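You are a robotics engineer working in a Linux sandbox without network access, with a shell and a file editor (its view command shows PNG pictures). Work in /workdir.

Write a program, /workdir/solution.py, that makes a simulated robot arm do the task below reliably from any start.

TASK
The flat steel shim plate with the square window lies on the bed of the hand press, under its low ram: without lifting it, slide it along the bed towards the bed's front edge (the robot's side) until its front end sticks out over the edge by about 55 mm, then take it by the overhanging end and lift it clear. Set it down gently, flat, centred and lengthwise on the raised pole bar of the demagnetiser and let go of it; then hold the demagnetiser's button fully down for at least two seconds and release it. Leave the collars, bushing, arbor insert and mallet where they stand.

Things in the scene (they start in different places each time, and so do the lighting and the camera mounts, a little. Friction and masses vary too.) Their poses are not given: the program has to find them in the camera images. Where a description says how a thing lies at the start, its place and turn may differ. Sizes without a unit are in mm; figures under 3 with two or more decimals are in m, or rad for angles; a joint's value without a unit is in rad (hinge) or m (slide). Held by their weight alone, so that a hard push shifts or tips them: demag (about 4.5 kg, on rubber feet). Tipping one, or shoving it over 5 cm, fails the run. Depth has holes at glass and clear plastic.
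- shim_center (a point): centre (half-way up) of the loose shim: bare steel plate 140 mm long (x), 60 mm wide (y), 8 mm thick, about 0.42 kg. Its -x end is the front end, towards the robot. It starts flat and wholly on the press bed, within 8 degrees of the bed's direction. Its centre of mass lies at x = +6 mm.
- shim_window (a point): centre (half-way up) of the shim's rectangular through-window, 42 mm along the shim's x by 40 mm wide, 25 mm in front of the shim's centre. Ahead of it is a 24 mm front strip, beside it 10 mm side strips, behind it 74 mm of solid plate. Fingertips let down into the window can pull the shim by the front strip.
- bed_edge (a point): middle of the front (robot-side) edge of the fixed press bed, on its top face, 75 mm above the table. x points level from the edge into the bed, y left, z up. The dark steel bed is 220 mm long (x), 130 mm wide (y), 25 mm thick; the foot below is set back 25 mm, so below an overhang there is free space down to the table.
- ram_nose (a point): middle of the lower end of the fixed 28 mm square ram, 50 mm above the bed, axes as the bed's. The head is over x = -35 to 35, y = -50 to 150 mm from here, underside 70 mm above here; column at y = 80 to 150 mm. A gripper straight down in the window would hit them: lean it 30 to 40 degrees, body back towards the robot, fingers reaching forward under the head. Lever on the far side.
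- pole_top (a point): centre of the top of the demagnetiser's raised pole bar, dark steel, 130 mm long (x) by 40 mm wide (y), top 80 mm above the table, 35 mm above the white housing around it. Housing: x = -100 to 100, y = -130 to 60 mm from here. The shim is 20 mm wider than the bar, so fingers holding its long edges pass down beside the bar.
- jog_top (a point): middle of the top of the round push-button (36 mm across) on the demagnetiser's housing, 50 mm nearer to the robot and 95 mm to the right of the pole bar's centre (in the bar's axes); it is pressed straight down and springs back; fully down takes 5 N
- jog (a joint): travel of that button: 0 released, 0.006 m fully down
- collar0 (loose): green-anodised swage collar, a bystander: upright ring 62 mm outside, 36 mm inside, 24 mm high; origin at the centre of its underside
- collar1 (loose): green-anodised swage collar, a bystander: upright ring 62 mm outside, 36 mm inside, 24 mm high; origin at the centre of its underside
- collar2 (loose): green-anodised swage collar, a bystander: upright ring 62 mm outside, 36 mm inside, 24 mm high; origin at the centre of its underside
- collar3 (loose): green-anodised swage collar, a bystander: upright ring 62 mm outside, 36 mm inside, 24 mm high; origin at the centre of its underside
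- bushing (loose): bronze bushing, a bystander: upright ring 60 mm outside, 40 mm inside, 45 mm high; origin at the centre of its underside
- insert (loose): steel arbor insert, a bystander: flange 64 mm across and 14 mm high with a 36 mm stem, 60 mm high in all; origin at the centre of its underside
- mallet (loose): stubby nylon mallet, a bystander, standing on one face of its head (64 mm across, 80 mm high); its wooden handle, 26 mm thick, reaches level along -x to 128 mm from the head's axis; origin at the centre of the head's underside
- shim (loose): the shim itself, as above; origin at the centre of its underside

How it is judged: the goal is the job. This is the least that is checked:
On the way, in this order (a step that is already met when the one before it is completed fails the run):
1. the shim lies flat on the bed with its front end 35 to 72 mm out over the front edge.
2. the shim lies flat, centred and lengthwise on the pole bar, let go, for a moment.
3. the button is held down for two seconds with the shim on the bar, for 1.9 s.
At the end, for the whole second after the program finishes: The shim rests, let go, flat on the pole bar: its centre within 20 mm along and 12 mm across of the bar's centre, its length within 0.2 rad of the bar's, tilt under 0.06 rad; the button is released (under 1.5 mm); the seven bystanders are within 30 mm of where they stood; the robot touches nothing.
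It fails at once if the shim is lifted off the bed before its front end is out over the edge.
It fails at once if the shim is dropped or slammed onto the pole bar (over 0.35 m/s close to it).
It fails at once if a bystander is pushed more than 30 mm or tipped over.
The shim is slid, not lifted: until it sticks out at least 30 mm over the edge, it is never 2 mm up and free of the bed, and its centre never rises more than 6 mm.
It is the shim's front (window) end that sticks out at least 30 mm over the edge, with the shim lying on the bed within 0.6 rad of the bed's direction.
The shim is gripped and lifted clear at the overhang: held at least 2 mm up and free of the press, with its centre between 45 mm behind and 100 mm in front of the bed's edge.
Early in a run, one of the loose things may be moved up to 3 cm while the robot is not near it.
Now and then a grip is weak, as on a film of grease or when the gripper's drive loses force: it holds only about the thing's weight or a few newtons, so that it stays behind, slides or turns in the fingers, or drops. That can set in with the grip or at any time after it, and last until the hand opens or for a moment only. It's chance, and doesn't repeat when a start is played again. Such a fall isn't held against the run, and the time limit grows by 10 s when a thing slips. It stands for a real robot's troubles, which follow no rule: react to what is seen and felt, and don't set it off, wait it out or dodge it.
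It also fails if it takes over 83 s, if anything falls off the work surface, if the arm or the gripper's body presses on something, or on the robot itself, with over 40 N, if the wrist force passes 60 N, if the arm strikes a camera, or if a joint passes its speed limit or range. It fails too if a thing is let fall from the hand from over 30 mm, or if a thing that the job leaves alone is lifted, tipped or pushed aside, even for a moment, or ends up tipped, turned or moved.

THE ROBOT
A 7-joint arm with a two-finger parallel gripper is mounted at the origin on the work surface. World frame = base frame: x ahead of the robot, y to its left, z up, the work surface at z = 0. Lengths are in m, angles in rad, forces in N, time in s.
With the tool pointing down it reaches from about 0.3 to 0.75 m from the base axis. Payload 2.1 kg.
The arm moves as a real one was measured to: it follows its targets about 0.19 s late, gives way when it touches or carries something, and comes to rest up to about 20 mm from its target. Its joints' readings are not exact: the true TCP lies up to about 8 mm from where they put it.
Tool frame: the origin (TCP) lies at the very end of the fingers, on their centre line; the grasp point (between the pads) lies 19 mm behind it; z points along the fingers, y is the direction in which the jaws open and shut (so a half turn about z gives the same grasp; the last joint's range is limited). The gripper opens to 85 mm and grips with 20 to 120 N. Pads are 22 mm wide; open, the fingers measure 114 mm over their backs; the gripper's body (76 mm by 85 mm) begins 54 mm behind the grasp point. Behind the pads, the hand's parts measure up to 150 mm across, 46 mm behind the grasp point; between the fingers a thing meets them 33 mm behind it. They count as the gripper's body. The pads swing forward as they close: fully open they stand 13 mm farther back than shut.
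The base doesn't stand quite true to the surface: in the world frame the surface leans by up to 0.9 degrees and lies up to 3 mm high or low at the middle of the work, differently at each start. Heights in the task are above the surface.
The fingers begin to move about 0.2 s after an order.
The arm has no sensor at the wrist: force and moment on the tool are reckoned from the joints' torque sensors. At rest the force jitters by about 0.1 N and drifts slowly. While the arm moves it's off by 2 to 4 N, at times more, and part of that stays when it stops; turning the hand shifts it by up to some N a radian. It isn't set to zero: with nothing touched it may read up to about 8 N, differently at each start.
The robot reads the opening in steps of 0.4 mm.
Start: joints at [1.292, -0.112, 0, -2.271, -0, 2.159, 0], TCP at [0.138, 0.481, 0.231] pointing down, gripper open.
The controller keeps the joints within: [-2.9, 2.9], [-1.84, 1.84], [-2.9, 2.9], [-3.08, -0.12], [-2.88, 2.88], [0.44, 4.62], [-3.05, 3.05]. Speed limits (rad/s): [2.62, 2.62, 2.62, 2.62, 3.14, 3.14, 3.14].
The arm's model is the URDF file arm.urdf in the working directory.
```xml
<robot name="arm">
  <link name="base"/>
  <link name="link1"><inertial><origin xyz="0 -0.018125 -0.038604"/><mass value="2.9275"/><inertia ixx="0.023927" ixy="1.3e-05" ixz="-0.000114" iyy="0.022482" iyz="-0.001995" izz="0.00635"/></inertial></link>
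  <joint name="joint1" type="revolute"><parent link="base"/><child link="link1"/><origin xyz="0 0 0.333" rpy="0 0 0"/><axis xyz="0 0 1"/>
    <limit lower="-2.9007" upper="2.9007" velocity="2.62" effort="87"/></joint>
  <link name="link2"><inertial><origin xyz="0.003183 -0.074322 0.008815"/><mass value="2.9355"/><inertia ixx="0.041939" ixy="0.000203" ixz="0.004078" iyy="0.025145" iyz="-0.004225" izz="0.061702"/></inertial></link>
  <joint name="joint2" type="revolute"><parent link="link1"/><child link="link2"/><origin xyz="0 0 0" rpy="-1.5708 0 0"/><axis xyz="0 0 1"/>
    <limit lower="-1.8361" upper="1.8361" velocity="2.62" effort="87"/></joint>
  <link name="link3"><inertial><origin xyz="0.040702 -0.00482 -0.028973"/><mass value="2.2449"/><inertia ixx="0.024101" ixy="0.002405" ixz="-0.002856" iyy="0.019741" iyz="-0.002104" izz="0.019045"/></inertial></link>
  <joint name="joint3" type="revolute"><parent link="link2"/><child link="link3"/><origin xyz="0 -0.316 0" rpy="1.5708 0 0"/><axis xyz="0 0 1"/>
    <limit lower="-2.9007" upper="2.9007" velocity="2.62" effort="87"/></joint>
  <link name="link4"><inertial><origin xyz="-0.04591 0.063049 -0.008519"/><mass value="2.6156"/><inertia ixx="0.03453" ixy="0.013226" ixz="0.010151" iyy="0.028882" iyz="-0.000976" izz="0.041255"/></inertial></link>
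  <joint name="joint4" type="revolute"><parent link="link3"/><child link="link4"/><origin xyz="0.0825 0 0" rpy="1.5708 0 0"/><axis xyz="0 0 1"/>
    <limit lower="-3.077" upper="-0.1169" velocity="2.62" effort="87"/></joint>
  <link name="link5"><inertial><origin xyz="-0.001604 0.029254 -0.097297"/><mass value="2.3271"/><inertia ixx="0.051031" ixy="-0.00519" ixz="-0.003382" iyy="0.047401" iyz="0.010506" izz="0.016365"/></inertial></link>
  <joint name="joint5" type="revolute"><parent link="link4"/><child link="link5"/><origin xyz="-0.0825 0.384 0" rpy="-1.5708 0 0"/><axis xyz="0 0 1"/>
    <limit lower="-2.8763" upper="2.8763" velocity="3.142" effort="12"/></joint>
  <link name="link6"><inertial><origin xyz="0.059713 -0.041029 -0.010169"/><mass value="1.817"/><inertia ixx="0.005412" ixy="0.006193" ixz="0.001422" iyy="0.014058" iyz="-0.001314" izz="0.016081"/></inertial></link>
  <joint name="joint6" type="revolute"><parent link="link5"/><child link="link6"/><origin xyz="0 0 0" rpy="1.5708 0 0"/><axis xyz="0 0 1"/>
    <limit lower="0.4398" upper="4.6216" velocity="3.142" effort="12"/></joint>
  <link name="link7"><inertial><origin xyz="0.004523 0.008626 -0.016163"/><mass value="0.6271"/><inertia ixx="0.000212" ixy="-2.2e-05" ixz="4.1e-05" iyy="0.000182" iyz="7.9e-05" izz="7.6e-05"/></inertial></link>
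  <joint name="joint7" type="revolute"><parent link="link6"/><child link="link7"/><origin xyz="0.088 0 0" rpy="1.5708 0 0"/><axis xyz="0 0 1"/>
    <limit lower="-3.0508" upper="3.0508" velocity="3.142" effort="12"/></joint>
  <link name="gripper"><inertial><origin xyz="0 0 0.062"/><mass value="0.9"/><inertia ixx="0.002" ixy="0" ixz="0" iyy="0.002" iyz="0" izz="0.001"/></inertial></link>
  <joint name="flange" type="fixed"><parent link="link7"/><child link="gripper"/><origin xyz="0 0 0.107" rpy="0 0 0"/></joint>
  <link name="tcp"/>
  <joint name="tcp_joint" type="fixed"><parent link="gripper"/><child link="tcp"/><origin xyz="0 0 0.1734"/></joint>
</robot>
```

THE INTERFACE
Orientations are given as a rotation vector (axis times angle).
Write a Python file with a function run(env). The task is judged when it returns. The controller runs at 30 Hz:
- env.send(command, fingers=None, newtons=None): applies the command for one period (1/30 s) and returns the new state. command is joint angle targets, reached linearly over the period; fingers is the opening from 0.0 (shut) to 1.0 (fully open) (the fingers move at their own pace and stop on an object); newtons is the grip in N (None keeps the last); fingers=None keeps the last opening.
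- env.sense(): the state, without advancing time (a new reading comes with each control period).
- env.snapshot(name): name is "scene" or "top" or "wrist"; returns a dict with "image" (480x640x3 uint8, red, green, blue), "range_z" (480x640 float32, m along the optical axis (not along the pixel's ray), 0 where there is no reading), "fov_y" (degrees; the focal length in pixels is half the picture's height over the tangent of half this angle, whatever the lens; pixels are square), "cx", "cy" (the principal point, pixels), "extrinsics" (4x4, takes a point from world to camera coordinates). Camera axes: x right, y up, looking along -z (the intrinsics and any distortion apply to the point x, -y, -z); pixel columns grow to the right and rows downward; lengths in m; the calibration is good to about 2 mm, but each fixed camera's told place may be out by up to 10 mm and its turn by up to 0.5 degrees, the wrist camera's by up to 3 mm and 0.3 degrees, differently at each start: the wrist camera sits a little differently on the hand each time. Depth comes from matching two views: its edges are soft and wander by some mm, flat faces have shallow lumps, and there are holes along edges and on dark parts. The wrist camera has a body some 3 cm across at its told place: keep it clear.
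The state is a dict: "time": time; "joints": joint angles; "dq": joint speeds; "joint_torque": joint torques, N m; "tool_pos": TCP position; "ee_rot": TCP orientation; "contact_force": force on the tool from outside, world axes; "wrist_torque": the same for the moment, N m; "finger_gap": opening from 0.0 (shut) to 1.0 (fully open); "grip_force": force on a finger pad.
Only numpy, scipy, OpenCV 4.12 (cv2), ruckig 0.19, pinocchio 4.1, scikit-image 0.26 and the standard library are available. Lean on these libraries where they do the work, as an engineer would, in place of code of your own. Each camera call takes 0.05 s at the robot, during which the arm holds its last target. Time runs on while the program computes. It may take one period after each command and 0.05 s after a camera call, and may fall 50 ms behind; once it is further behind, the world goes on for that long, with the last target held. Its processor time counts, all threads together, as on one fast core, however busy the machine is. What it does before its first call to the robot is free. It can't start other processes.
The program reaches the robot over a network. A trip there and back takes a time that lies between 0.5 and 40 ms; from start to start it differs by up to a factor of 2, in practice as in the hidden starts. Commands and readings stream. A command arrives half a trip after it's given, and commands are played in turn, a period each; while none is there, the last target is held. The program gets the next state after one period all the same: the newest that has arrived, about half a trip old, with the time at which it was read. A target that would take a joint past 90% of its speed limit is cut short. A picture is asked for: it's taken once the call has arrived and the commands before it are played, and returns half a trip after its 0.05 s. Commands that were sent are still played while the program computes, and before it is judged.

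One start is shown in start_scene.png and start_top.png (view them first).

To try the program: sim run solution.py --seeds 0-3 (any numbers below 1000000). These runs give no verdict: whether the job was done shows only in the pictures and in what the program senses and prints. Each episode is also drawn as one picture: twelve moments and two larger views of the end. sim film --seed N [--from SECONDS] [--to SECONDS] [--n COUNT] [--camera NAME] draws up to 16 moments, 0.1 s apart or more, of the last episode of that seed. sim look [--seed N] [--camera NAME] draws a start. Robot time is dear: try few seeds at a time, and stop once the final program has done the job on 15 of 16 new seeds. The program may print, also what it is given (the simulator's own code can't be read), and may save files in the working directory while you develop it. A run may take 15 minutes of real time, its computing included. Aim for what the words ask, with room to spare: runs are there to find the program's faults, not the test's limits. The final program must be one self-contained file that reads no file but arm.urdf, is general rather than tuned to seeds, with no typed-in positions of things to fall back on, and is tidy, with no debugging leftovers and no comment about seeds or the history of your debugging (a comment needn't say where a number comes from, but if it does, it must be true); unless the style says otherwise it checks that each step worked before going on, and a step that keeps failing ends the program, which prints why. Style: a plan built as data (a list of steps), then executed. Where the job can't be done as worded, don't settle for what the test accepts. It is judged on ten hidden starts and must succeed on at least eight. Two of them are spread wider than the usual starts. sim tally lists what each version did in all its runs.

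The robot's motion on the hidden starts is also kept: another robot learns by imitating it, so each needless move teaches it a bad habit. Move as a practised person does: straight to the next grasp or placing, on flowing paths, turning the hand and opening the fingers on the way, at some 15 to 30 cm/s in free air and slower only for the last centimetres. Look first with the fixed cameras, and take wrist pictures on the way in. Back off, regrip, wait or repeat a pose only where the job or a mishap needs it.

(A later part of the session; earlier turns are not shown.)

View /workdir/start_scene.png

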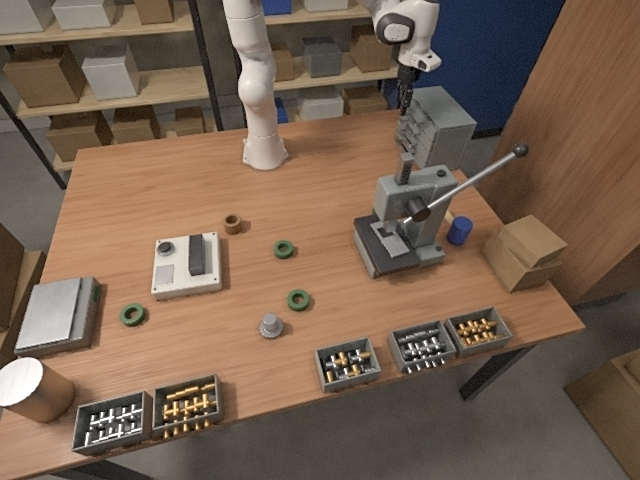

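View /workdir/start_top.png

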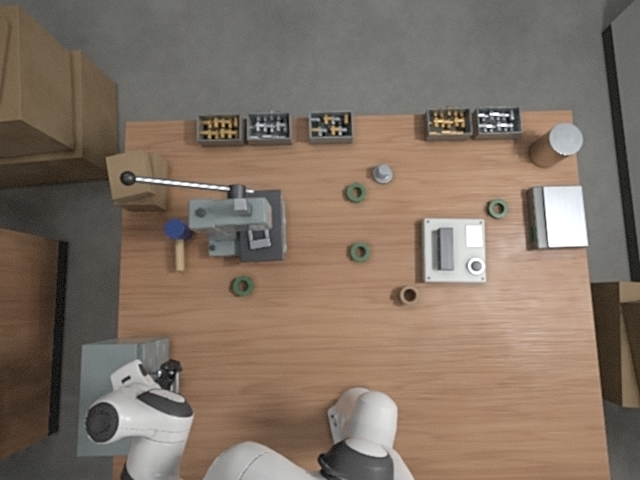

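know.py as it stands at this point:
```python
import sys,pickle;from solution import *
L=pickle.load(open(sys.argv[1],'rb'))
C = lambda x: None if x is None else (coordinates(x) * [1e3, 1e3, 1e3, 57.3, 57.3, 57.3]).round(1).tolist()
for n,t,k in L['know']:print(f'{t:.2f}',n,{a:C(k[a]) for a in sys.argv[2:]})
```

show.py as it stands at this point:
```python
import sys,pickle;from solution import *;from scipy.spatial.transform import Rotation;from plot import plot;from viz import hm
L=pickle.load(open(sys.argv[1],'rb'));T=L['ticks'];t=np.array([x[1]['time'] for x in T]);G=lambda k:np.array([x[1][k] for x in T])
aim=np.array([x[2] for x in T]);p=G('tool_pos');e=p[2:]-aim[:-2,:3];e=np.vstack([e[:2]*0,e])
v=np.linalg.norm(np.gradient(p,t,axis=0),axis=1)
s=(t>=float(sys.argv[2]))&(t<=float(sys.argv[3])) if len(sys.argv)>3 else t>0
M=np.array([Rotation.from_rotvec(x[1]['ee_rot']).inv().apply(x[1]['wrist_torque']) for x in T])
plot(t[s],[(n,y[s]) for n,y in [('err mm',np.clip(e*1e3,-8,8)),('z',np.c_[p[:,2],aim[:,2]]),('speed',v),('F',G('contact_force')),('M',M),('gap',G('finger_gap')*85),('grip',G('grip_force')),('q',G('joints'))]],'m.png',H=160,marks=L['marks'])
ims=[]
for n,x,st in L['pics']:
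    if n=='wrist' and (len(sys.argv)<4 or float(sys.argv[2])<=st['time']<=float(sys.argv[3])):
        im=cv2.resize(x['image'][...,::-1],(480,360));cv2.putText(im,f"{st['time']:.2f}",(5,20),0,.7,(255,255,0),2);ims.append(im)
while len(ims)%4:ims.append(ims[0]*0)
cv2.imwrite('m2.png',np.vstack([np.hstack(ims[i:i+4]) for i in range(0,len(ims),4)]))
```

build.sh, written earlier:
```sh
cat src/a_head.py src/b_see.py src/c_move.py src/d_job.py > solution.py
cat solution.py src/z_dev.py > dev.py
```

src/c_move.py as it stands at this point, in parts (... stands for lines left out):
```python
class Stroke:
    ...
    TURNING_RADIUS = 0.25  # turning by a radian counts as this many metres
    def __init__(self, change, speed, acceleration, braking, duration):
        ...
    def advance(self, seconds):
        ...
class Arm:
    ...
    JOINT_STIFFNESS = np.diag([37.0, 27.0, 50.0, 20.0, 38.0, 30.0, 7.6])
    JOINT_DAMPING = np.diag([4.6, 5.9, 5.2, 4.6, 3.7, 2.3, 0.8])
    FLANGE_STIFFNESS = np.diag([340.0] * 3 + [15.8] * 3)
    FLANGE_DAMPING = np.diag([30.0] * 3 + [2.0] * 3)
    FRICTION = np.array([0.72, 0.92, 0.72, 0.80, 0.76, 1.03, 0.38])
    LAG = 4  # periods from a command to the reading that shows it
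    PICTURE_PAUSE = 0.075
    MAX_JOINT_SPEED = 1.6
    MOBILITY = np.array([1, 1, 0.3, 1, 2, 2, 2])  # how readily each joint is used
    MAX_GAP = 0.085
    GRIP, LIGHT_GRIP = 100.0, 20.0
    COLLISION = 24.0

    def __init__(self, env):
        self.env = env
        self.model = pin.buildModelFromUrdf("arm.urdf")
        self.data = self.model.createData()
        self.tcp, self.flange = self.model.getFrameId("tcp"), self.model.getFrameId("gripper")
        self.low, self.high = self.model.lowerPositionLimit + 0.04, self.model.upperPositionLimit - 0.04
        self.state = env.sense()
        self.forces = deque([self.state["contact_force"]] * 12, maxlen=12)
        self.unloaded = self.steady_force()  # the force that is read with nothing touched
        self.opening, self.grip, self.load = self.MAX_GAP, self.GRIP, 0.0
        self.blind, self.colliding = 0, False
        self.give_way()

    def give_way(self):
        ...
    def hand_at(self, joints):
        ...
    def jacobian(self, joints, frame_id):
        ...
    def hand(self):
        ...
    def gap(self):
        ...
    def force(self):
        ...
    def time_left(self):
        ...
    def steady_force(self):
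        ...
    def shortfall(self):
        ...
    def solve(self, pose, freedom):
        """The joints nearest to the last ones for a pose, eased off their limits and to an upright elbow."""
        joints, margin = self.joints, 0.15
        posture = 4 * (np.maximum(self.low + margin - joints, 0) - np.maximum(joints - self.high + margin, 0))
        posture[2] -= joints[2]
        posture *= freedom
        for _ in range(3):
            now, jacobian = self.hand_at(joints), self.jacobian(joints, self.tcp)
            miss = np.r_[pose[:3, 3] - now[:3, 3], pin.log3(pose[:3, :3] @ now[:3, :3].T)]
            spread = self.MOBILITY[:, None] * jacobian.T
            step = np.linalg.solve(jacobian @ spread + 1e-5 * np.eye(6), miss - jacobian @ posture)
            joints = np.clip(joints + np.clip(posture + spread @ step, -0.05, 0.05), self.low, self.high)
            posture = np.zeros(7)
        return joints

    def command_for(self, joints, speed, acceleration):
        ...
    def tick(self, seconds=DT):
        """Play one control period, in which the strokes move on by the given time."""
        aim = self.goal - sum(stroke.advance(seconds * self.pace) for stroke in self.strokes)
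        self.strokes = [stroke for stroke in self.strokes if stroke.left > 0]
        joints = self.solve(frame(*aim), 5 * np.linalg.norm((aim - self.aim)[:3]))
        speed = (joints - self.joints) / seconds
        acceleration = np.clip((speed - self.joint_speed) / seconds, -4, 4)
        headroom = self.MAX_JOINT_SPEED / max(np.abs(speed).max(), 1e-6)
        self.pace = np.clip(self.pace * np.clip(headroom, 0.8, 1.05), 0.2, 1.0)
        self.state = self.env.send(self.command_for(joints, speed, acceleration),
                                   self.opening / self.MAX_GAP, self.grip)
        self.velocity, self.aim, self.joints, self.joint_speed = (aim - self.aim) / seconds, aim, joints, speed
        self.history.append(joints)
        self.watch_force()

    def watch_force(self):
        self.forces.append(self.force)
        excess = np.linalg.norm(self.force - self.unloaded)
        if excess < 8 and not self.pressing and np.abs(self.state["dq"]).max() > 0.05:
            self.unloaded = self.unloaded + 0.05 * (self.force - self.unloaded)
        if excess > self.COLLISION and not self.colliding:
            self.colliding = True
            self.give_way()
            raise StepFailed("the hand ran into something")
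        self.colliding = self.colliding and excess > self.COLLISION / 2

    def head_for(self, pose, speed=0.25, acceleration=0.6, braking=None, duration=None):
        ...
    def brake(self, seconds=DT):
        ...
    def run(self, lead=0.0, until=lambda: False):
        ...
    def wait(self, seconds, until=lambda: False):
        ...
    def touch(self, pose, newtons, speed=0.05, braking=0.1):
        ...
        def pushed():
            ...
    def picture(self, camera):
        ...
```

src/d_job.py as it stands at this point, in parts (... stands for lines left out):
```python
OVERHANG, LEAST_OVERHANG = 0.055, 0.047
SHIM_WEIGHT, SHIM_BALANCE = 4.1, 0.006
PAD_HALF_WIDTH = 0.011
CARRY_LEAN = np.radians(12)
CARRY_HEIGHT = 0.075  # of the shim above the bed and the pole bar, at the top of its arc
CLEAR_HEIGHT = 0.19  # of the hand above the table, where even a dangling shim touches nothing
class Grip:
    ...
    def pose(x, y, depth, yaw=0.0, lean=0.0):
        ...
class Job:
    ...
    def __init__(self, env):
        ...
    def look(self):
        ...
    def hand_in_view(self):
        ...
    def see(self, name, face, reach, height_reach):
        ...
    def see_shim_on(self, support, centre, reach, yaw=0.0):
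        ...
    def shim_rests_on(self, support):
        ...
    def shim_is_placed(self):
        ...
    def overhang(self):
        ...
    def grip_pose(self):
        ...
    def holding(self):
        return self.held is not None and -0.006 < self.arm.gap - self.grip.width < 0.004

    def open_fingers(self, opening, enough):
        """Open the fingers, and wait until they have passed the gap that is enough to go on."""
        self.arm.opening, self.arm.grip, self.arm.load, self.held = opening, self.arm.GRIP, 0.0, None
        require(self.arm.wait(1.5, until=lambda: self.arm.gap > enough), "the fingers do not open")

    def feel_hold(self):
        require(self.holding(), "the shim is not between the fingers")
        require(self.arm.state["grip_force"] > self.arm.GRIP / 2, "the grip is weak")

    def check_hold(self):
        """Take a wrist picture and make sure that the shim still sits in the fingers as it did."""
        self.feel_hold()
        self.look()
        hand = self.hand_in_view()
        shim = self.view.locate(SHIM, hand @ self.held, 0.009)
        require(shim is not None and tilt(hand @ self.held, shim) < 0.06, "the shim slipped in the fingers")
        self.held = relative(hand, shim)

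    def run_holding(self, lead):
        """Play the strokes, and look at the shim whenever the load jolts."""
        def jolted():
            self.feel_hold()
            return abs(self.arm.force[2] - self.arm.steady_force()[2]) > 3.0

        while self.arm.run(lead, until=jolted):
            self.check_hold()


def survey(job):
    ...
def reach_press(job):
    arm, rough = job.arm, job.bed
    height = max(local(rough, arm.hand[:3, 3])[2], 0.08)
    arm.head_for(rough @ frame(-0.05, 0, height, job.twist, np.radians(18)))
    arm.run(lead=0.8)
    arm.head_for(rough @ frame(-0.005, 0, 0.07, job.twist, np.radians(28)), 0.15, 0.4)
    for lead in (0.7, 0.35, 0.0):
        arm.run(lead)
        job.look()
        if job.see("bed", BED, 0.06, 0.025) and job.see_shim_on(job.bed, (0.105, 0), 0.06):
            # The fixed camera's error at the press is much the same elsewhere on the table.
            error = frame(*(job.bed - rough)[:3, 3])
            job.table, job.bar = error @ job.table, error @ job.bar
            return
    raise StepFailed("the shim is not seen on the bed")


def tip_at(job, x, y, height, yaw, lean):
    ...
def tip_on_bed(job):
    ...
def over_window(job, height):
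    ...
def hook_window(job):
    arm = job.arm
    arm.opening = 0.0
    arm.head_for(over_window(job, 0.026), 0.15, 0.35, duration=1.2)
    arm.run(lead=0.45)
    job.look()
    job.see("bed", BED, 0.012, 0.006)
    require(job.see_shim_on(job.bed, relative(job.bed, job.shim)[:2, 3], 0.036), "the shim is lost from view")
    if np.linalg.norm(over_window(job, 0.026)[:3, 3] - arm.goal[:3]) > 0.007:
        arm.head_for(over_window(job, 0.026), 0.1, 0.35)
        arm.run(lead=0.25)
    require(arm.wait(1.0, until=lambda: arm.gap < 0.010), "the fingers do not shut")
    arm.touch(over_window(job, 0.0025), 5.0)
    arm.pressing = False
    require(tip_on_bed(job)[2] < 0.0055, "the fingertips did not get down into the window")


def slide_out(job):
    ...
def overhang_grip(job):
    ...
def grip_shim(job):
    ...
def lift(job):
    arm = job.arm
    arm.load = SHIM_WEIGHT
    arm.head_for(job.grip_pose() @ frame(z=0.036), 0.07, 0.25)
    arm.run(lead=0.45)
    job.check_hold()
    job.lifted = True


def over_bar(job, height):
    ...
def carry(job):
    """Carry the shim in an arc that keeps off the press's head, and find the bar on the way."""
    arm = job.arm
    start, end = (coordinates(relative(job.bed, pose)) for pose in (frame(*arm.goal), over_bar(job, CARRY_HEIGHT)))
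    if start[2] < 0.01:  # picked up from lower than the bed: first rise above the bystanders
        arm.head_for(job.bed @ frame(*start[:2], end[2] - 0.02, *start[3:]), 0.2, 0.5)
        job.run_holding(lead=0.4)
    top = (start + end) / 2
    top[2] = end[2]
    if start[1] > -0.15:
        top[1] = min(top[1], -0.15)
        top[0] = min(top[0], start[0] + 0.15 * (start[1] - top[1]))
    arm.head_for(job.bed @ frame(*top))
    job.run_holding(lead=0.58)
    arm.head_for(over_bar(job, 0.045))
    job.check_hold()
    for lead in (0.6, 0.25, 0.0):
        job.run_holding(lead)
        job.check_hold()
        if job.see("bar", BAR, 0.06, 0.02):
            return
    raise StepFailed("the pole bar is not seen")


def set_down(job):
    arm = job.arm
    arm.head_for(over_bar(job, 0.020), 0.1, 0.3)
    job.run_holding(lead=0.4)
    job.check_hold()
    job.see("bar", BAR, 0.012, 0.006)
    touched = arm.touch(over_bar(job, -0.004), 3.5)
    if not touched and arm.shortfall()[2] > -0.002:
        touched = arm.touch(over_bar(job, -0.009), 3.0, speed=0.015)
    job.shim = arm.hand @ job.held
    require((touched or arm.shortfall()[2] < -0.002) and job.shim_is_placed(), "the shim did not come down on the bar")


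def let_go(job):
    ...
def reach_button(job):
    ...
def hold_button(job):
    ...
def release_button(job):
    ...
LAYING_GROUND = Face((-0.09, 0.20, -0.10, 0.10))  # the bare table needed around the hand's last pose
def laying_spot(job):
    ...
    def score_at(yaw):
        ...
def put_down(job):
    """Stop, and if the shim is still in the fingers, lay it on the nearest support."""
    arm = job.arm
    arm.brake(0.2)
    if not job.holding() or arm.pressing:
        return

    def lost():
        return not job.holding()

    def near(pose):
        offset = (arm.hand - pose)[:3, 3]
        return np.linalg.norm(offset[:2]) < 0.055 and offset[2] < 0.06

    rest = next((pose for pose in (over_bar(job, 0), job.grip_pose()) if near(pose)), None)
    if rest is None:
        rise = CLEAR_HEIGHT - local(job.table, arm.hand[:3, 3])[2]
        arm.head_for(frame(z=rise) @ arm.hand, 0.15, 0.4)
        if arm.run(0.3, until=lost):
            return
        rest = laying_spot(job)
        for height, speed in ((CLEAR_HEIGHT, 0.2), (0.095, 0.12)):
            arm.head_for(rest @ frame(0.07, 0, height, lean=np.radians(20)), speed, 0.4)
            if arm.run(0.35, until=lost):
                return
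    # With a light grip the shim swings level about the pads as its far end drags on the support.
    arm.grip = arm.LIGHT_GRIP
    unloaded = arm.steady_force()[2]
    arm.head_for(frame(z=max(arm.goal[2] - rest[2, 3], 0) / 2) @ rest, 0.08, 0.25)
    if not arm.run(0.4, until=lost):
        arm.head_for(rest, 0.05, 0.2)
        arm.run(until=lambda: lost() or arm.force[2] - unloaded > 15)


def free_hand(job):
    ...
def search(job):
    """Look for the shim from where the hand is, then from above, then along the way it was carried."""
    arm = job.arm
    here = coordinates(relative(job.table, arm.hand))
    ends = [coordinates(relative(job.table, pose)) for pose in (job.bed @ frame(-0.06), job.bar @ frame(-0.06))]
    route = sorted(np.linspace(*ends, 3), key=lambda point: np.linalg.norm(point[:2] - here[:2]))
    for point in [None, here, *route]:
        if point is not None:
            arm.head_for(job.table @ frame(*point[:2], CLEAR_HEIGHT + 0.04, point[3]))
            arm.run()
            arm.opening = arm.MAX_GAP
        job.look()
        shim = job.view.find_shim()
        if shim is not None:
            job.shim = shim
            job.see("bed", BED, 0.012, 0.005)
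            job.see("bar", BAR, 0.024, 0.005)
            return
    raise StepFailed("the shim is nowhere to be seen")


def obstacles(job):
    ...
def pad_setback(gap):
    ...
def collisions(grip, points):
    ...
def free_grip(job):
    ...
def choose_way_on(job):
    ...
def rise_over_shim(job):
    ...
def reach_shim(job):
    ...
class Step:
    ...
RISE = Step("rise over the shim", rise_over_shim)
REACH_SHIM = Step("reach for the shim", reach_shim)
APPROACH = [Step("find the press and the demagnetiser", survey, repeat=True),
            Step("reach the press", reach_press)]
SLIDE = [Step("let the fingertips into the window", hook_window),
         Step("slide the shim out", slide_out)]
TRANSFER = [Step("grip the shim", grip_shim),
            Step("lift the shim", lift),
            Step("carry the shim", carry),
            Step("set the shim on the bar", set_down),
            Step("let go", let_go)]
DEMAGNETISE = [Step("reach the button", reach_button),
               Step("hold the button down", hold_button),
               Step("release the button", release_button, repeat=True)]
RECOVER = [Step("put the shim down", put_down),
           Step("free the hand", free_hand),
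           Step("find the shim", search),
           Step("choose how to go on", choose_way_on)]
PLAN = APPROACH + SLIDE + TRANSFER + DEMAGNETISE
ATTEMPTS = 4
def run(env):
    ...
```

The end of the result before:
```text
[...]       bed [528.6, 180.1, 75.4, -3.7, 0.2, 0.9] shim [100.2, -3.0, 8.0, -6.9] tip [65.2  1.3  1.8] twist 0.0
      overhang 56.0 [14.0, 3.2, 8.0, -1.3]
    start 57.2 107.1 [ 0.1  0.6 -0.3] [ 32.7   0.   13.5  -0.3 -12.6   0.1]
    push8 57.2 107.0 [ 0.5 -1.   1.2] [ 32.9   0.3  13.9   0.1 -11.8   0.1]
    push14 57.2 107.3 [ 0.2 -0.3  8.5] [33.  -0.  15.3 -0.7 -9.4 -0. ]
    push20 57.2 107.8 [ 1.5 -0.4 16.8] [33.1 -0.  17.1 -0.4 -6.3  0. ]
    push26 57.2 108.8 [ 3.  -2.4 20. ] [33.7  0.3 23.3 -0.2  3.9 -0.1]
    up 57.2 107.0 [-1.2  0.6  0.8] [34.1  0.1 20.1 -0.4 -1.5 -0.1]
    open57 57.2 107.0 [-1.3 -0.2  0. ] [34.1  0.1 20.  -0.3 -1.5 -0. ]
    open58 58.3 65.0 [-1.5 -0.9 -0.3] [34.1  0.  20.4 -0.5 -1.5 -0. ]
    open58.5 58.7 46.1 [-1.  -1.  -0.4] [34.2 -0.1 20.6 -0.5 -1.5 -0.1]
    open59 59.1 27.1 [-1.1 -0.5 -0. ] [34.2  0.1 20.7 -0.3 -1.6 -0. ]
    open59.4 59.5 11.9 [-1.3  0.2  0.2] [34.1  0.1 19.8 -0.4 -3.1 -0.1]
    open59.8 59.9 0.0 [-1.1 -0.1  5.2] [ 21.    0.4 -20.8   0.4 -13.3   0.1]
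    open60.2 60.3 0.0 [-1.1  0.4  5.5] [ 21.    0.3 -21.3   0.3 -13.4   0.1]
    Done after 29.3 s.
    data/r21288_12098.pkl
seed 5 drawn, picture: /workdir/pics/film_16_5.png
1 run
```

```bash
cd /workdir; python - <<'E'
s=open('src/c_move.py').read()
s=s.replace("    GRIP, LIGHT_GRIP = 100.0, 20.0","    GRIP = 70.0").replace("self.opening, self.grip, self.load = self.MAX_GAP, self.GRIP, 0.0","self.opening, self.load = self.MAX_GAP, 0.0")
s=s.replace("""        self.state = self.env.send(self.command_for(joints, speed, acceleration),
                                   self.opening / self.MAX_GAP, self.grip)""","""        command = self.command_for(joints, speed, acceleration)
        self.state = self.env.send(command, self.opening / self.MAX_GAP, self.GRIP)""")
open('src/c_move.py','w').write(s)
s=open('src/d_job.py').read()
s=s.replace("self.arm.opening, self.arm.grip, self.arm.load, self.held = opening, self.arm.GRIP, 0.0, None","self.arm.opening, self.arm.load, self.held = opening, 0.0, None")
a=s.index("    def check_hold");b=s.index("    def run_holding")
s=s[:a]+'''    def check_hold(self, most_turn=0.26):
        """See how the shim sits in the fingers now. A slight turn is made up for when it is set down."""
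        self.feel_hold()
        self.look()
        hand, pads = self.hand_in_view(), frame(z=0.012)
        for turn in (0.0, 0.12, 0.24):
            guess = hand @ pads @ frame(lean=-np.copysign(turn, self.held[0, 3])) @ relative(pads, self.held)
            shim = self.view.locate(SHIM, guess, 0.009, least_area=0.0015)
            if shim is not None:
                break
        require(shim is not None and tilt(hand, shim @ self.grip.hand) < most_turn, "the shim slipped in the fingers")
        self.held = relative(hand, shim)

'''+s[b:]
s=s.replace("""    job.check_hold()
    job.lifted""","""    job.check_hold(most_turn=0.06)
    job.lifted""")
s=s.replace("""    arm.head_for(over_bar(job, 0.020), 0.1, 0.3)
    job.run_holding(lead=0.4)
    job.check_hold()
""","""    for _ in range(3):
        arm.head_for(over_bar(job, 0.020), 0.1, 0.3)
        job.run_holding(lead=0.4)
        job.check_hold()
        if tilt(frame(*arm.goal), over_bar(job, 0)) < 0.04:
            break
""")
s=s.replace("    arm.grip = arm.LIGHT_GRIP\n","    arm.opening = job.grip.width - 0.001\n")
s=s.replace("""            job.see("bar", BAR, 0.024, 0.005)
""","""            if np.linalg.norm((shim - job.bar)[:2, 3]) > 0.04:
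                job.see("bar", BAR, 0.024, 0.005)
""")
open('src/d_job.py','w').write(s)
E
sh build.sh
cat > fault.sh <<'E'
# fault.sh seed step delay duration opening_mm
f=f_$1_$2_$3.py
cat dev.py > $f; cat >> $f <<EOF
_F=dict(done=False)
def _fault(job,f,n):
    t0=[t for t,s in _L['marks'] if s=='$2']
    if not t0 or _F['done']: return f,n
    t=job.arm.state['time']-t0[0]-$3
    if f>0.8 and t>0.3 or t>$4: _F['done']=True; return f,n
    return (max(f,$5/85) if t>0 and job.arm.gap>55 else f),n
_send=_Env.send
def _s2(s,c,f=None,n=None):
    st=_send(s,c,f,n)
    if f==0 and 55<st['finger_gap']*85<61: st=dict(st,grip_force=70.)
    return st
_Env.send=_s2
EOF
sim run $f --seeds $1; rm $f
E
sh fault.sh 6 lift -0.1 99 59.65; sh fault.sh 7 carry 0.7 99 59.65;  sh fault.sh 8 carry 0.7 0.2 59.65
```

```text
seed 6: ran (21.06 s, 0.32 s of it while the program computed)
  peaks (forces smoothed over 0.04 s; joint_speed as a share of its limit): {'wrist_N': 13.44, 'joint_speed': 0.57}
  printed:
      bed [433.8, 138.0, 78.2, -2.1, -0.5, 0.1] shim [128.2, 2.9, 8.0, -2.5] tip [93.   4.3  1.5] twist 0.0
      overhang 56.6 [13.4, 2.7, 8.0, 0.3]
      bar [474.7, -306.9, 83.2, 7.5, -0.6, -0.6] shim [0.6, -1.1, 8.0, -0.1]
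      button [-49.0, -94.5, -13.1] tcp [-0.1, -0.6, -7.3]
    Done after 19.6 s.
    data/r21344_13421.pkl
seed 6 drawn, picture: /workdir/pics/film_17_6.png
1 run
seed 7: ran (20.47 s, 0.23 s of it while the program computed)
  peaks (forces smoothed over 0.04 s; joint_speed as a share of its limit): {'wrist_N': 12.33, 'joint_speed': 0.43}
  printed:
      bed [492.6, 281.0, 78.2, -4.6, 0.9, 0.8] shim [107.3, 8.8, 8.0, 5.0] tip [71.9  5.9  1.7] twist 0.0
      overhang 54.4 [15.6, 5.6, 8.0, -0.2]
      bar [526.0, -269.1, 78.0, -5.2, 0.7, 0.2] shim [1.5, -0.6, 8.0, 0.2]
      button [-49.7, -94.9, -12.8] tcp [-0.2, -0.6, -6.5]
    Done after 19.0 s.
    data/r21372_14517.pkl
seed 7 drawn, picture: /workdir/pics/film_18_7.png
1 run
seed 8: ran (21.21 s, 0.28 s of it while the program computed)
  peaks (forces smoothed over 0.04 s; joint_speed as a share of its limit): {'wrist_N': 12.98, 'joint_speed': 0.44}
  printed:
      bed [492.3, 251.8, 74.6, 4.9, -0.0, 0.2] shim [124.3, -2.9, 8.0, -2.0] tip [89.1 -1.9  2.3] twist 0.0
      overhang 55.1 [14.9, -2.4, 8.0, 0.1]
      bar [576.9, -276.6, 81.3, -6.3, -0.0, -0.8] shim [0.8, -0.2, 8.0, 0.1]
      button [-49.1, -93.8, -13.2] tcp [0.0, -0.4, -6.7]
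    Done after 19.8 s.
    data/r21406_15613.pkl
seed 8 drawn, picture: /workdir/pics/film_19_8.png
1 run
```

```bash
cd /workdir; python - <<'E'
import pickle,numpy as np
for f in ('r21344_13421','r21372_14517','r21406_15613'):
    L=pickle.load(open(f'data/{f}.pkl','rb'));print([(round(t,1),s) for t,s in L['marks'][4:9]])
    print([(round(x[1]['time'],1),round(x[3]*85,2),round(x[1]['finger_gap']*85,1),round(x[1]['grip_force'],1)) for x in L['ticks'] if 8<x[1]['time']<12][::6])
E
python know.py data/r21372_14517.pkl held | sed -n 5,8p
```

```text
[(7.4, 'grip_shim'), (8.7, 'lift'), (9.4, 'carry'), (11.4, 'set_down'), (12.9, 'let_go')]
[(8.0, 85.0, 85.1, 0.0), (8.2, 85.0, 85.1, 0.0), (8.4, 0.0, 85.1, 0.0), (8.6, 0.0, 68.2, 0.0), (8.8, 0.0, 57.9, 76.9), (9.0, 0.0, 57.9, 76.8), (9.2, 0.0, 57.9, 76.8), (9.5, 0.0, 57.9, 76.8), (9.7, 0.0, 57.9, 76.8), (9.9, 0.0, 57.9, 76.8), (10.1, 0.0, 57.9, 76.8), (10.3, 0.0, 57.9, 76.8), (10.6, 0.0, 57.9, 76.8), (10.8, 0.0, 57.9, 76.8), (11.0, 0.0, 57.9, 76.8), (11.2, 0.0, 57.9, 76.8), (11.5, 0.0, 57.9, 76.8), (11.7, 0.0, 57.9, 76.8), (11.9, 0.0, 57.9, 76.8)]
[(6.7, 'grip_shim'), (8.0, 'lift'), (8.7, 'carry'), (11.0, 'set_down'), (12.4, 'let_go')]
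[(8.0, 0.0, 57.9, 76.1), (8.2, 0.0, 57.9, 76.2), (8.4, 0.0, 57.9, 76.1), (8.7, 0.0, 57.9, 76.1), (8.9, 0.0, 57.9, 76.1), (9.1, 0.0, 57.9, 76.1), (9.3, 0.0, 57.9, 76.1), (9.5, 0.0, 57.9, 76.1), (9.7, 0.0, 57.9, 76.1), (10.0, 0.0, 57.9, 76.1), (10.2, 0.0, 57.9, 76.1), (10.4, 0.0, 57.9, 76.1), (10.6, 0.0, 57.9, 76.1), (10.8, 0.0, 57.9, 76.1), (11.1, 0.0, 57.9, 76.1), (11.3, 0.0, 57.9, 76.1), (11.5, 0.0, 57.9, 76.1), (11.7, 0.0, 57.9, 76.2), (11.9, 0.0, 57.9, 76.1)]
[(7.1, 'grip_shim'), (8.4, 'lift'), (9.1, 'carry'), (11.4, 'set_down'), (13.1, 'let_go')]
[(8.0, 0.0, 85.1, 0.0), (8.2, 0.0, 84.3, 0.0), (8.4, 0.0, 57.9, 78.5), (8.6, 0.0, 57.9, 75.9), (8.8, 0.0, 57.9, 75.9), (9.1, 0.0, 57.9, 75.9), (9.3, 0.0, 57.9, 75.9), (9.5, 0.0, 57.9, 75.9), (9.7, 0.0, 57.9, 75.9), (9.9, 0.0, 57.9, 75.9), (10.1, 0.0, 57.9, 75.9), (10.4, 0.0, 57.9, 75.9), (10.6, 0.0, 57.9, 75.9), (10.8, 0.0, 57.9, 75.9), (11.0, 0.0, 57.9, 75.9), (11.2, 0.0, 57.9, 75.9), (11.5, 0.0, 57.9, 75.9), (11.7, 0.0, 57.9, 75.9), (12.0, 0.0, 57.9, 75.9)]
7.97 grip_shim {'held': [33.7, -0.2, 14.5, -0.0, -12.0, -0.1]}
8.66 lift {'held': [32.6, -0.2, 13.4, -0.3, -12.9, -0.1]}
10.99 carry {'held': [32.6, 0.1, 13.4, -0.1, -12.9, -0.1]}
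12.38 set_down {'held': [32.6, -0.1, 13.4, -0.4, -12.9, -0.1]}
```

```bash
cd /workdir; sed -i 's/job.arm.gap>55/job.arm.gap>.055/' fault.sh; sh fault.sh 6 lift -0.1 99 59.65; sh fault.sh 7 carry 0.7 99 59.65;  sh fault.sh 8 carry 0.7 0.2 59.65
```

```text
seed 6: ran (24.56 s, 0.35 s of it while the program computed)
  peaks (forces smoothed over 0.04 s; joint_speed as a share of its limit): {'wrist_N': 12.41, 'joint_speed': 0.55}
  printed:
      bed [433.7, 138.2, 78.2, -2.2, -0.5, 0.1] shim [128.3, 3.1, 8.0, -2.1] tip [93.4  3.8  1.5] twist 0.0
      overhang 56.6 [13.4, 2.9, 8.0, 0.1]
    9.3 s: could not lift the shim: the shim slipped in the fingers
      shim [449.9, 141.2, 87.6, -2.0, -0.1, 0.0] grip ([-30.0, 0.0, -20.6, 0.0, 12.0, -0.0], 0.06)
      bar [474.4, -306.6, 83.1, 7.7, -0.7, -0.4] shim [1.1, -1.1, 8.0, -0.3]
      button [-49.6, -94.7, -13.0] tcp [-0.0, -0.5, -7.0]
    Done after 23.1 s.
    data/r21458_17247.pkl
seed 6 drawn, picture: /workdir/pics/film_20_6.png
1 run
seed 7: ran (34.07 s, 0.21 s of it while the program computed)
  peaks (forces smoothed over 0.04 s; joint_speed as a share of its limit): {'wrist_N': 17.25, 'joint_speed': 0.43}
  printed:
      bed [492.6, 281.3, 78.3, -4.6, 0.9, 0.8] shim [107.5, 8.5, 8.0, 4.7] tip [72.1  5.8  1.7] twist 0.0
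      overhang 54.5 [15.5, 5.6, 8.0, -0.1]
    9.9 s: could not carry the shim: the shim slipped in the fingers
    15.2 s: could not put the shim down: the hand ran into something
    21.1 s: could not put the shim down: the hand ran into something
    26.9 s: could not put the shim down: the hand ran into something
    32.7 s: could not put the shim down: the hand ran into something
    Giving up: this step has failed 4 times.
    data/r21501_18357.pkl
seed 7 drawn, picture: /workdir/pics/film_21_7.png
1 run
seed 8: ran (33.89 s, 1.01 s of it while the program computed)
  peaks (forces smoothed over 0.04 s; joint_speed as a share of its limit): {'wrist_N': 12.97, 'joint_speed': 0.44}
  printed:
      bed [492.2, 251.9, 74.6, 4.8, -0.1, 0.3] shim [124.2, -2.9, 8.0, -1.4] tip [89.  -2.2  2.3] twist 0.0
      overhang 55.3 [14.7, -2.4, 8.0, -0.2]
    10.2 s: could not carry the shim: the shim slipped in the fingers
      shim [540.9, -109.5, 9.4, -0.4, -0.1, -0.6] grip ([6.0, 0.0, -11.8, 0.0, 0.0, 0.0], 0.06)
      bar [575.5, -277.6, 81.1, -6.2, -0.1, -0.9] shim [0.6, -0.2, 8.0, 0.2]
      button [-48.1, -93.9, -13.0] tcp [-0.1, 0.3, -6.9]
    Done after 32.4 s.
    data/r21550_19171.pkl
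seed 8 drawn, picture: /workdir/pics/film_22_8.png
1 run
```

```bash
cd /workdir; python show.py data/r21550_19171.pkl 8 28; cp m.png m3.png; cp m2.png m4.png; python show.py data/r21501_18357.pkl 8 18; sim film --seed 7 --from 9.4 --to 16 --n 12 --camera scene; sim film --seed 8 --from 9.6 --to 18 --n 16 --camera wrist
```

View /workdir/m.png

View /workdir/m3.png

```text
picture: /workdir/pics/part_0_7.png
picture: /workdir/pics/part_1_8.png
```

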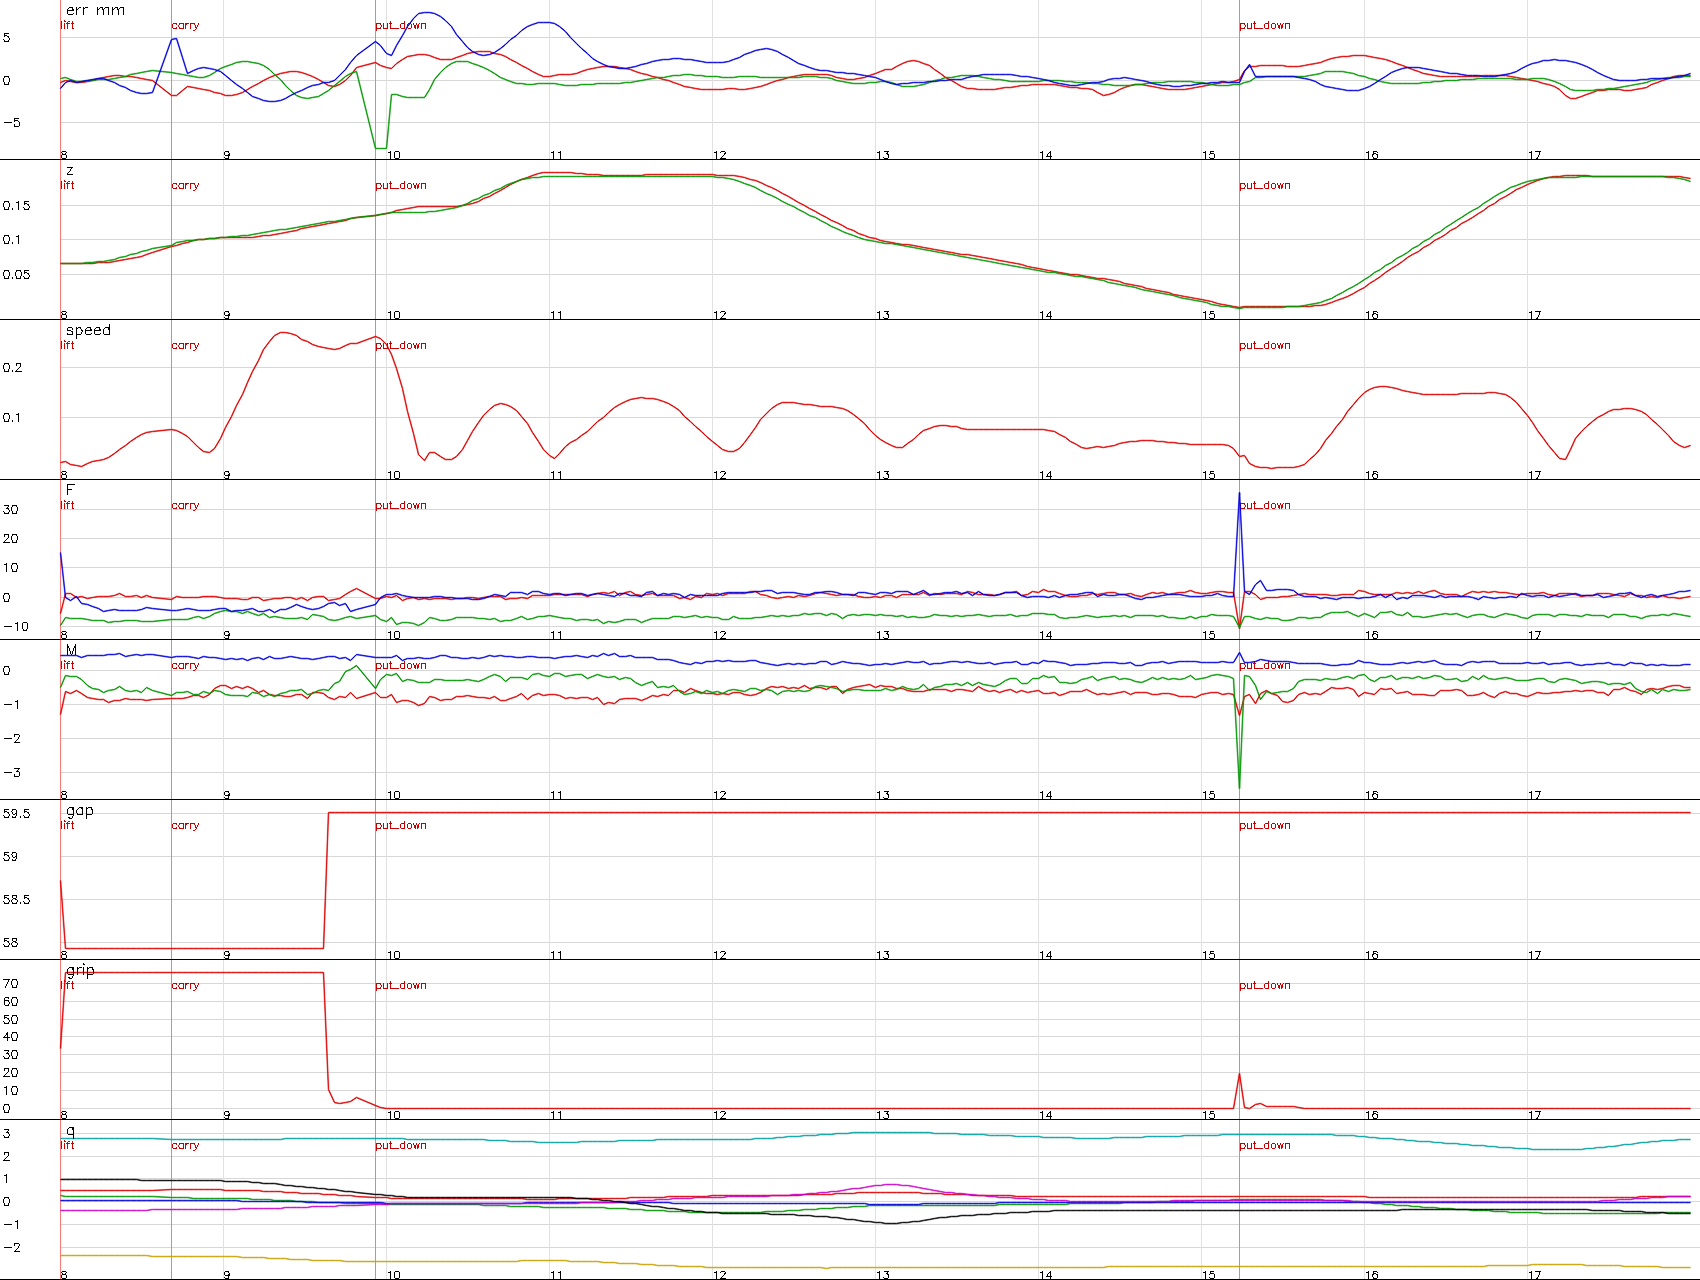

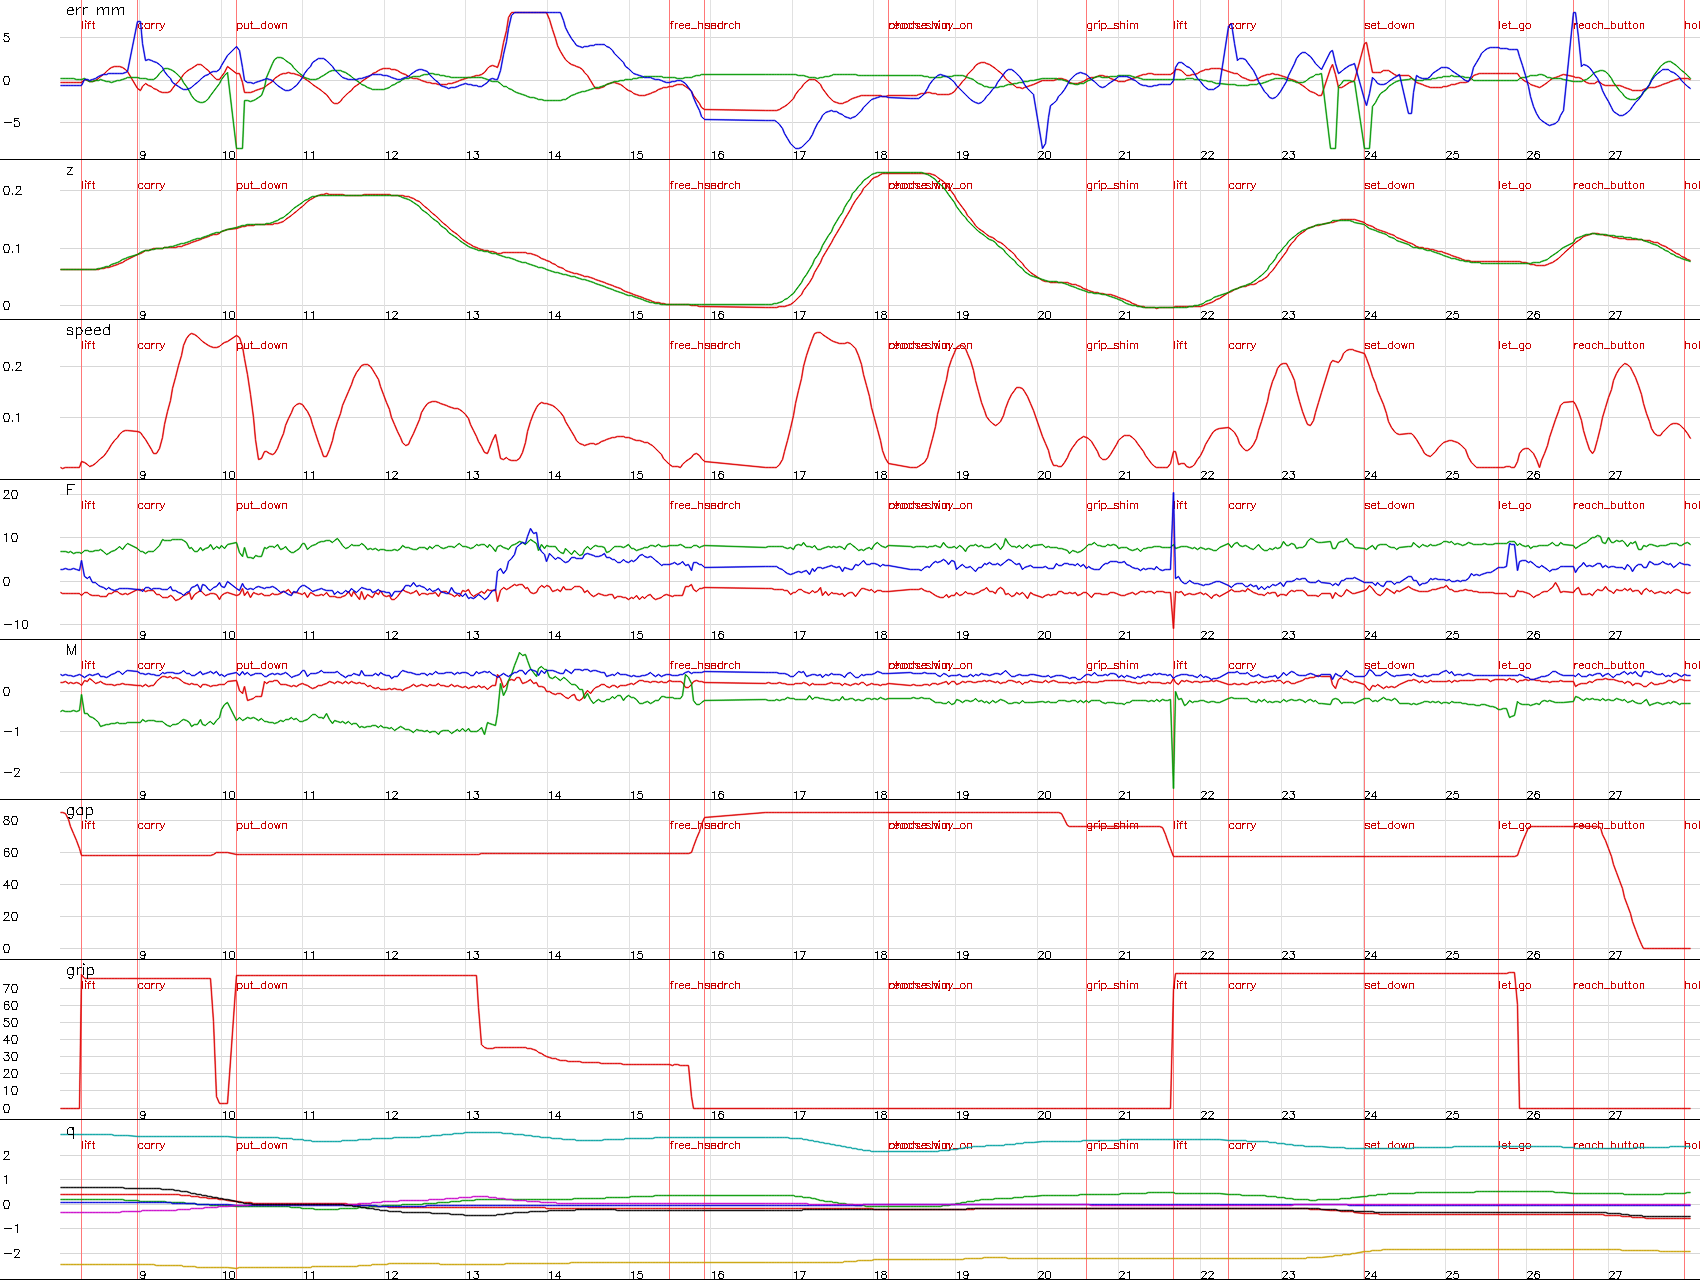

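```bash
cd /workdir; python - <<'E'
s=open('src/c_move.py').read()
s=s.replace("""        excess = np.linalg.norm(self.force - self.unloaded)
""","""        excess = min(np.linalg.norm(self.forces[age] - self.unloaded) for age in (-1, -2))
""")
open('src/c_move.py','w').write(s)
s=open('src/d_job.py').read()
s=s.replace("""        return self.held is not None and -0.006 < self.arm.gap - self.grip.width < 0.004
""","""        arm = self.arm
        squeezing = arm.opening == 0 or arm.state["grip_force"] > 0.5
        return self.held is not None and squeezing and -0.006 < arm.gap - self.grip.width < 0.004
""")
s=s.replace("""            if arm.run(0.35, until=lost):
                return
""","""            if arm.run(0.35, until=lost):
                return
        job.look()
        rest = job.view.height_of(LAYING_GROUND, rest, 0.02)
""")
s=s.replace("""        arm.head_for(rest, 0.05, 0.2)
        arm.run(until=lambda: lost() or arm.force[2] - unloaded > 15)
""","""        arm.head_for(rest, 0.05, 0.2, 0.1)
        arm.run(until=lambda: lost() or arm.force[2] - unloaded > 18)
        arm.wait(0.3, until=lambda: lost() or arm.shortfall()[2] > -0.003)
""")
a=s.index("    here = coordinates(relative(job.table, arm.hand))");b=s.index("        job.look()\n        shim = job.view.find_shim()")
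s=s[:a]+'''    x, y, z, yaw = coordinates(relative(job.table, arm.hand))[:4]
    high = CLEAR_HEIGHT + 0.04
    ends = [coordinates(relative(job.table, pose @ frame(-0.06))) for pose in (job.bed, job.bar)]
    route = sorted(np.linspace(*ends, 3), key=lambda point: np.hypot(point[0] - x, point[1] - y))
    lookouts = [frame(z=0.06) @ arm.hand if z < 0.04 else None, job.table @ frame(x, y, high, yaw)]
    lookouts += [job.table @ frame(*point[:2], high, point[3]) for point in route]
    for lookout in lookouts:
        if lookout is not None:
            arm.head_for(lookout)
            arm.run()
            arm.opening = arm.MAX_GAP
'''+s[b:]
open('src/d_job.py','w').write(s)
s=open('fault.sh').read()
s=s.replace("if f>0.8 and t>0.3 or t>$4:","if f>0.8 and t>0.3 or t>$4 or t>0.3 and _L['ticks'][-1][1]['grip_force']<0.05:")
open('fault.sh','w').write(s)
E
sh build.sh; (sh fault.sh 7 carry 0.7 99 59.65 > o1 &  sh fault.sh 9 carry 0.2 99 59.65 > o2 & sh fault.sh 10 carry 1.4 99 59.65 >o3 & sh fault.sh 11 set_down 0.0 99 59.65 >o4 & wait); cat o1 o2 o3 o4
```

```text
seed 7: ran (26.97 s, 0.27 s of it while the program computed)
  peaks (forces smoothed over 0.04 s; joint_speed as a share of its limit): {'wrist_N': 13.95, 'joint_speed': 0.43}
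  printed:
      bed [492.5, 280.9, 78.3, -4.6, 0.9, 0.8] shim [107.5, 8.8, 8.0, 5.1] tip [72.1  5.8  1.7] twist 0.0
      overhang 54.8 [15.2, 5.3, 8.0, -0.1]
    9.8 s: could not carry the shim: the shim slipped in the fingers
      shim [424.3, 57.7, 7.4, 177.7, -1.1, -0.3] grip ([6.0, 0.0, -11.8, 180.0, 0.0, 0.0], 0.06)
      bar [526.3, -271.0, 77.6, -5.3, 0.6, -0.3] shim [0.7, -0.3, 8.0, -179.8]
      button [-50.1, -94.2, -13.4] tcp [-0.0, -0.8, -6.4]
    Done after 25.5 s.
    data/r21623_22446.pkl
seed 7 drawn, picture: /workdir/pics/film_24_7.png
1 run
seed 9: ran (27.92 s, 0.5 s of it while the program computed)
  peaks (forces smoothed over 0.04 s; joint_speed as a share of its limit): {'wrist_N': 13.8, 'joint_speed': 0.45}
  printed:
      bed [462.7, 243.4, 74.1, 5.0, -0.6, -0.1] shim [119.9, 9.6, 8.0, 6.4] tip [85.3  4.7  1.2] twist 0.0
      overhang 57.0 [13.0, 3.5, 8.0, 0.6]
    10.1 s: could not carry the shim: the shim slipped in the fingers
      shim [408.9, 49.1, 9.0, 178.2, 0.3, 0.7] grip ([16.0, 0.0, -11.8, 180.0, 0.0, 0.0], 0.06)
      bar [598.9, -283.9, 82.1, -8.4, -0.8, -1.5] shim [0.5, -2.2, 8.0, 180.0]
      button [-52.8, -91.1, -13.7] tcp [0.2, -0.3, -7.4]
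    Done after 26.4 s.
    data/r21631_22451.pkl
seed 9 drawn, picture: /workdir/pics/film_23_9.png
1 run
seed 10: ran (21.5 s, 0.75 s of it while the program computed)
  peaks (forces smoothed over 0.04 s; joint_speed as a share of its limit): {'wrist_N': 24.4, 'joint_speed': 0.44}
  printed:
      bed [486.3, 256.0, 77.8, -6.1, -0.3, 0.3] shim [113.5, -9.3, 8.0, 5.0] tip [ 78.4 -12.5   1.8] twist 0.0
      overhang 55.0 [15.0, -13.6, 8.0, 1.0]
    11.2 s: could not set the shim on the bar: the shim slipped in the fingers
      shim [625.5, -113.1, 88.6, -0.5, -0.3, -0.5] grip ([-30.2, 0.0, -20.6, 0.0, 12.0, -0.0], 0.06)
      button [-47.4, -103.0, -14.0] tcp [0.2, -0.7, -6.8]
    Done after 20.0 s.
    data/r21618_22456.pkl
seed 10 drawn, picture: /workdir/pics/film_26_10.png
1 run
seed 11: ran (21.76 s, 1.09 s of it while the program computed)
  peaks (forces smoothed over 0.04 s; joint_speed as a share of its limit): {'wrist_N': 14.57, 'joint_speed': 0.39}
  printed:
      bed [482.4, 271.7, 70.9, -7.8, 0.8, 0.2] shim [102.8, 10.0, 8.0, -5.4] tip [67.3 13.6  2.2] twist 0.0
      overhang 53.7 [16.3, 14.2, 8.0, -0.6]
    11.2 s: could not set the shim on the bar: the shim slipped in the fingers
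      shim [460.5, -91.9, 86.3, 0.1, 0.6, -0.5] grip ([-31.3, 0.0, -20.6, 0.0, 12.0, -0.0], 0.06)
      button [-50.5, -94.6, -13.5] tcp [0.1, -0.3, -5.7]
    Done after 20.3 s.
    data/r21621_22448.pkl
seed 11 drawn, picture: /workdir/pics/film_25_11.png
1 run
```

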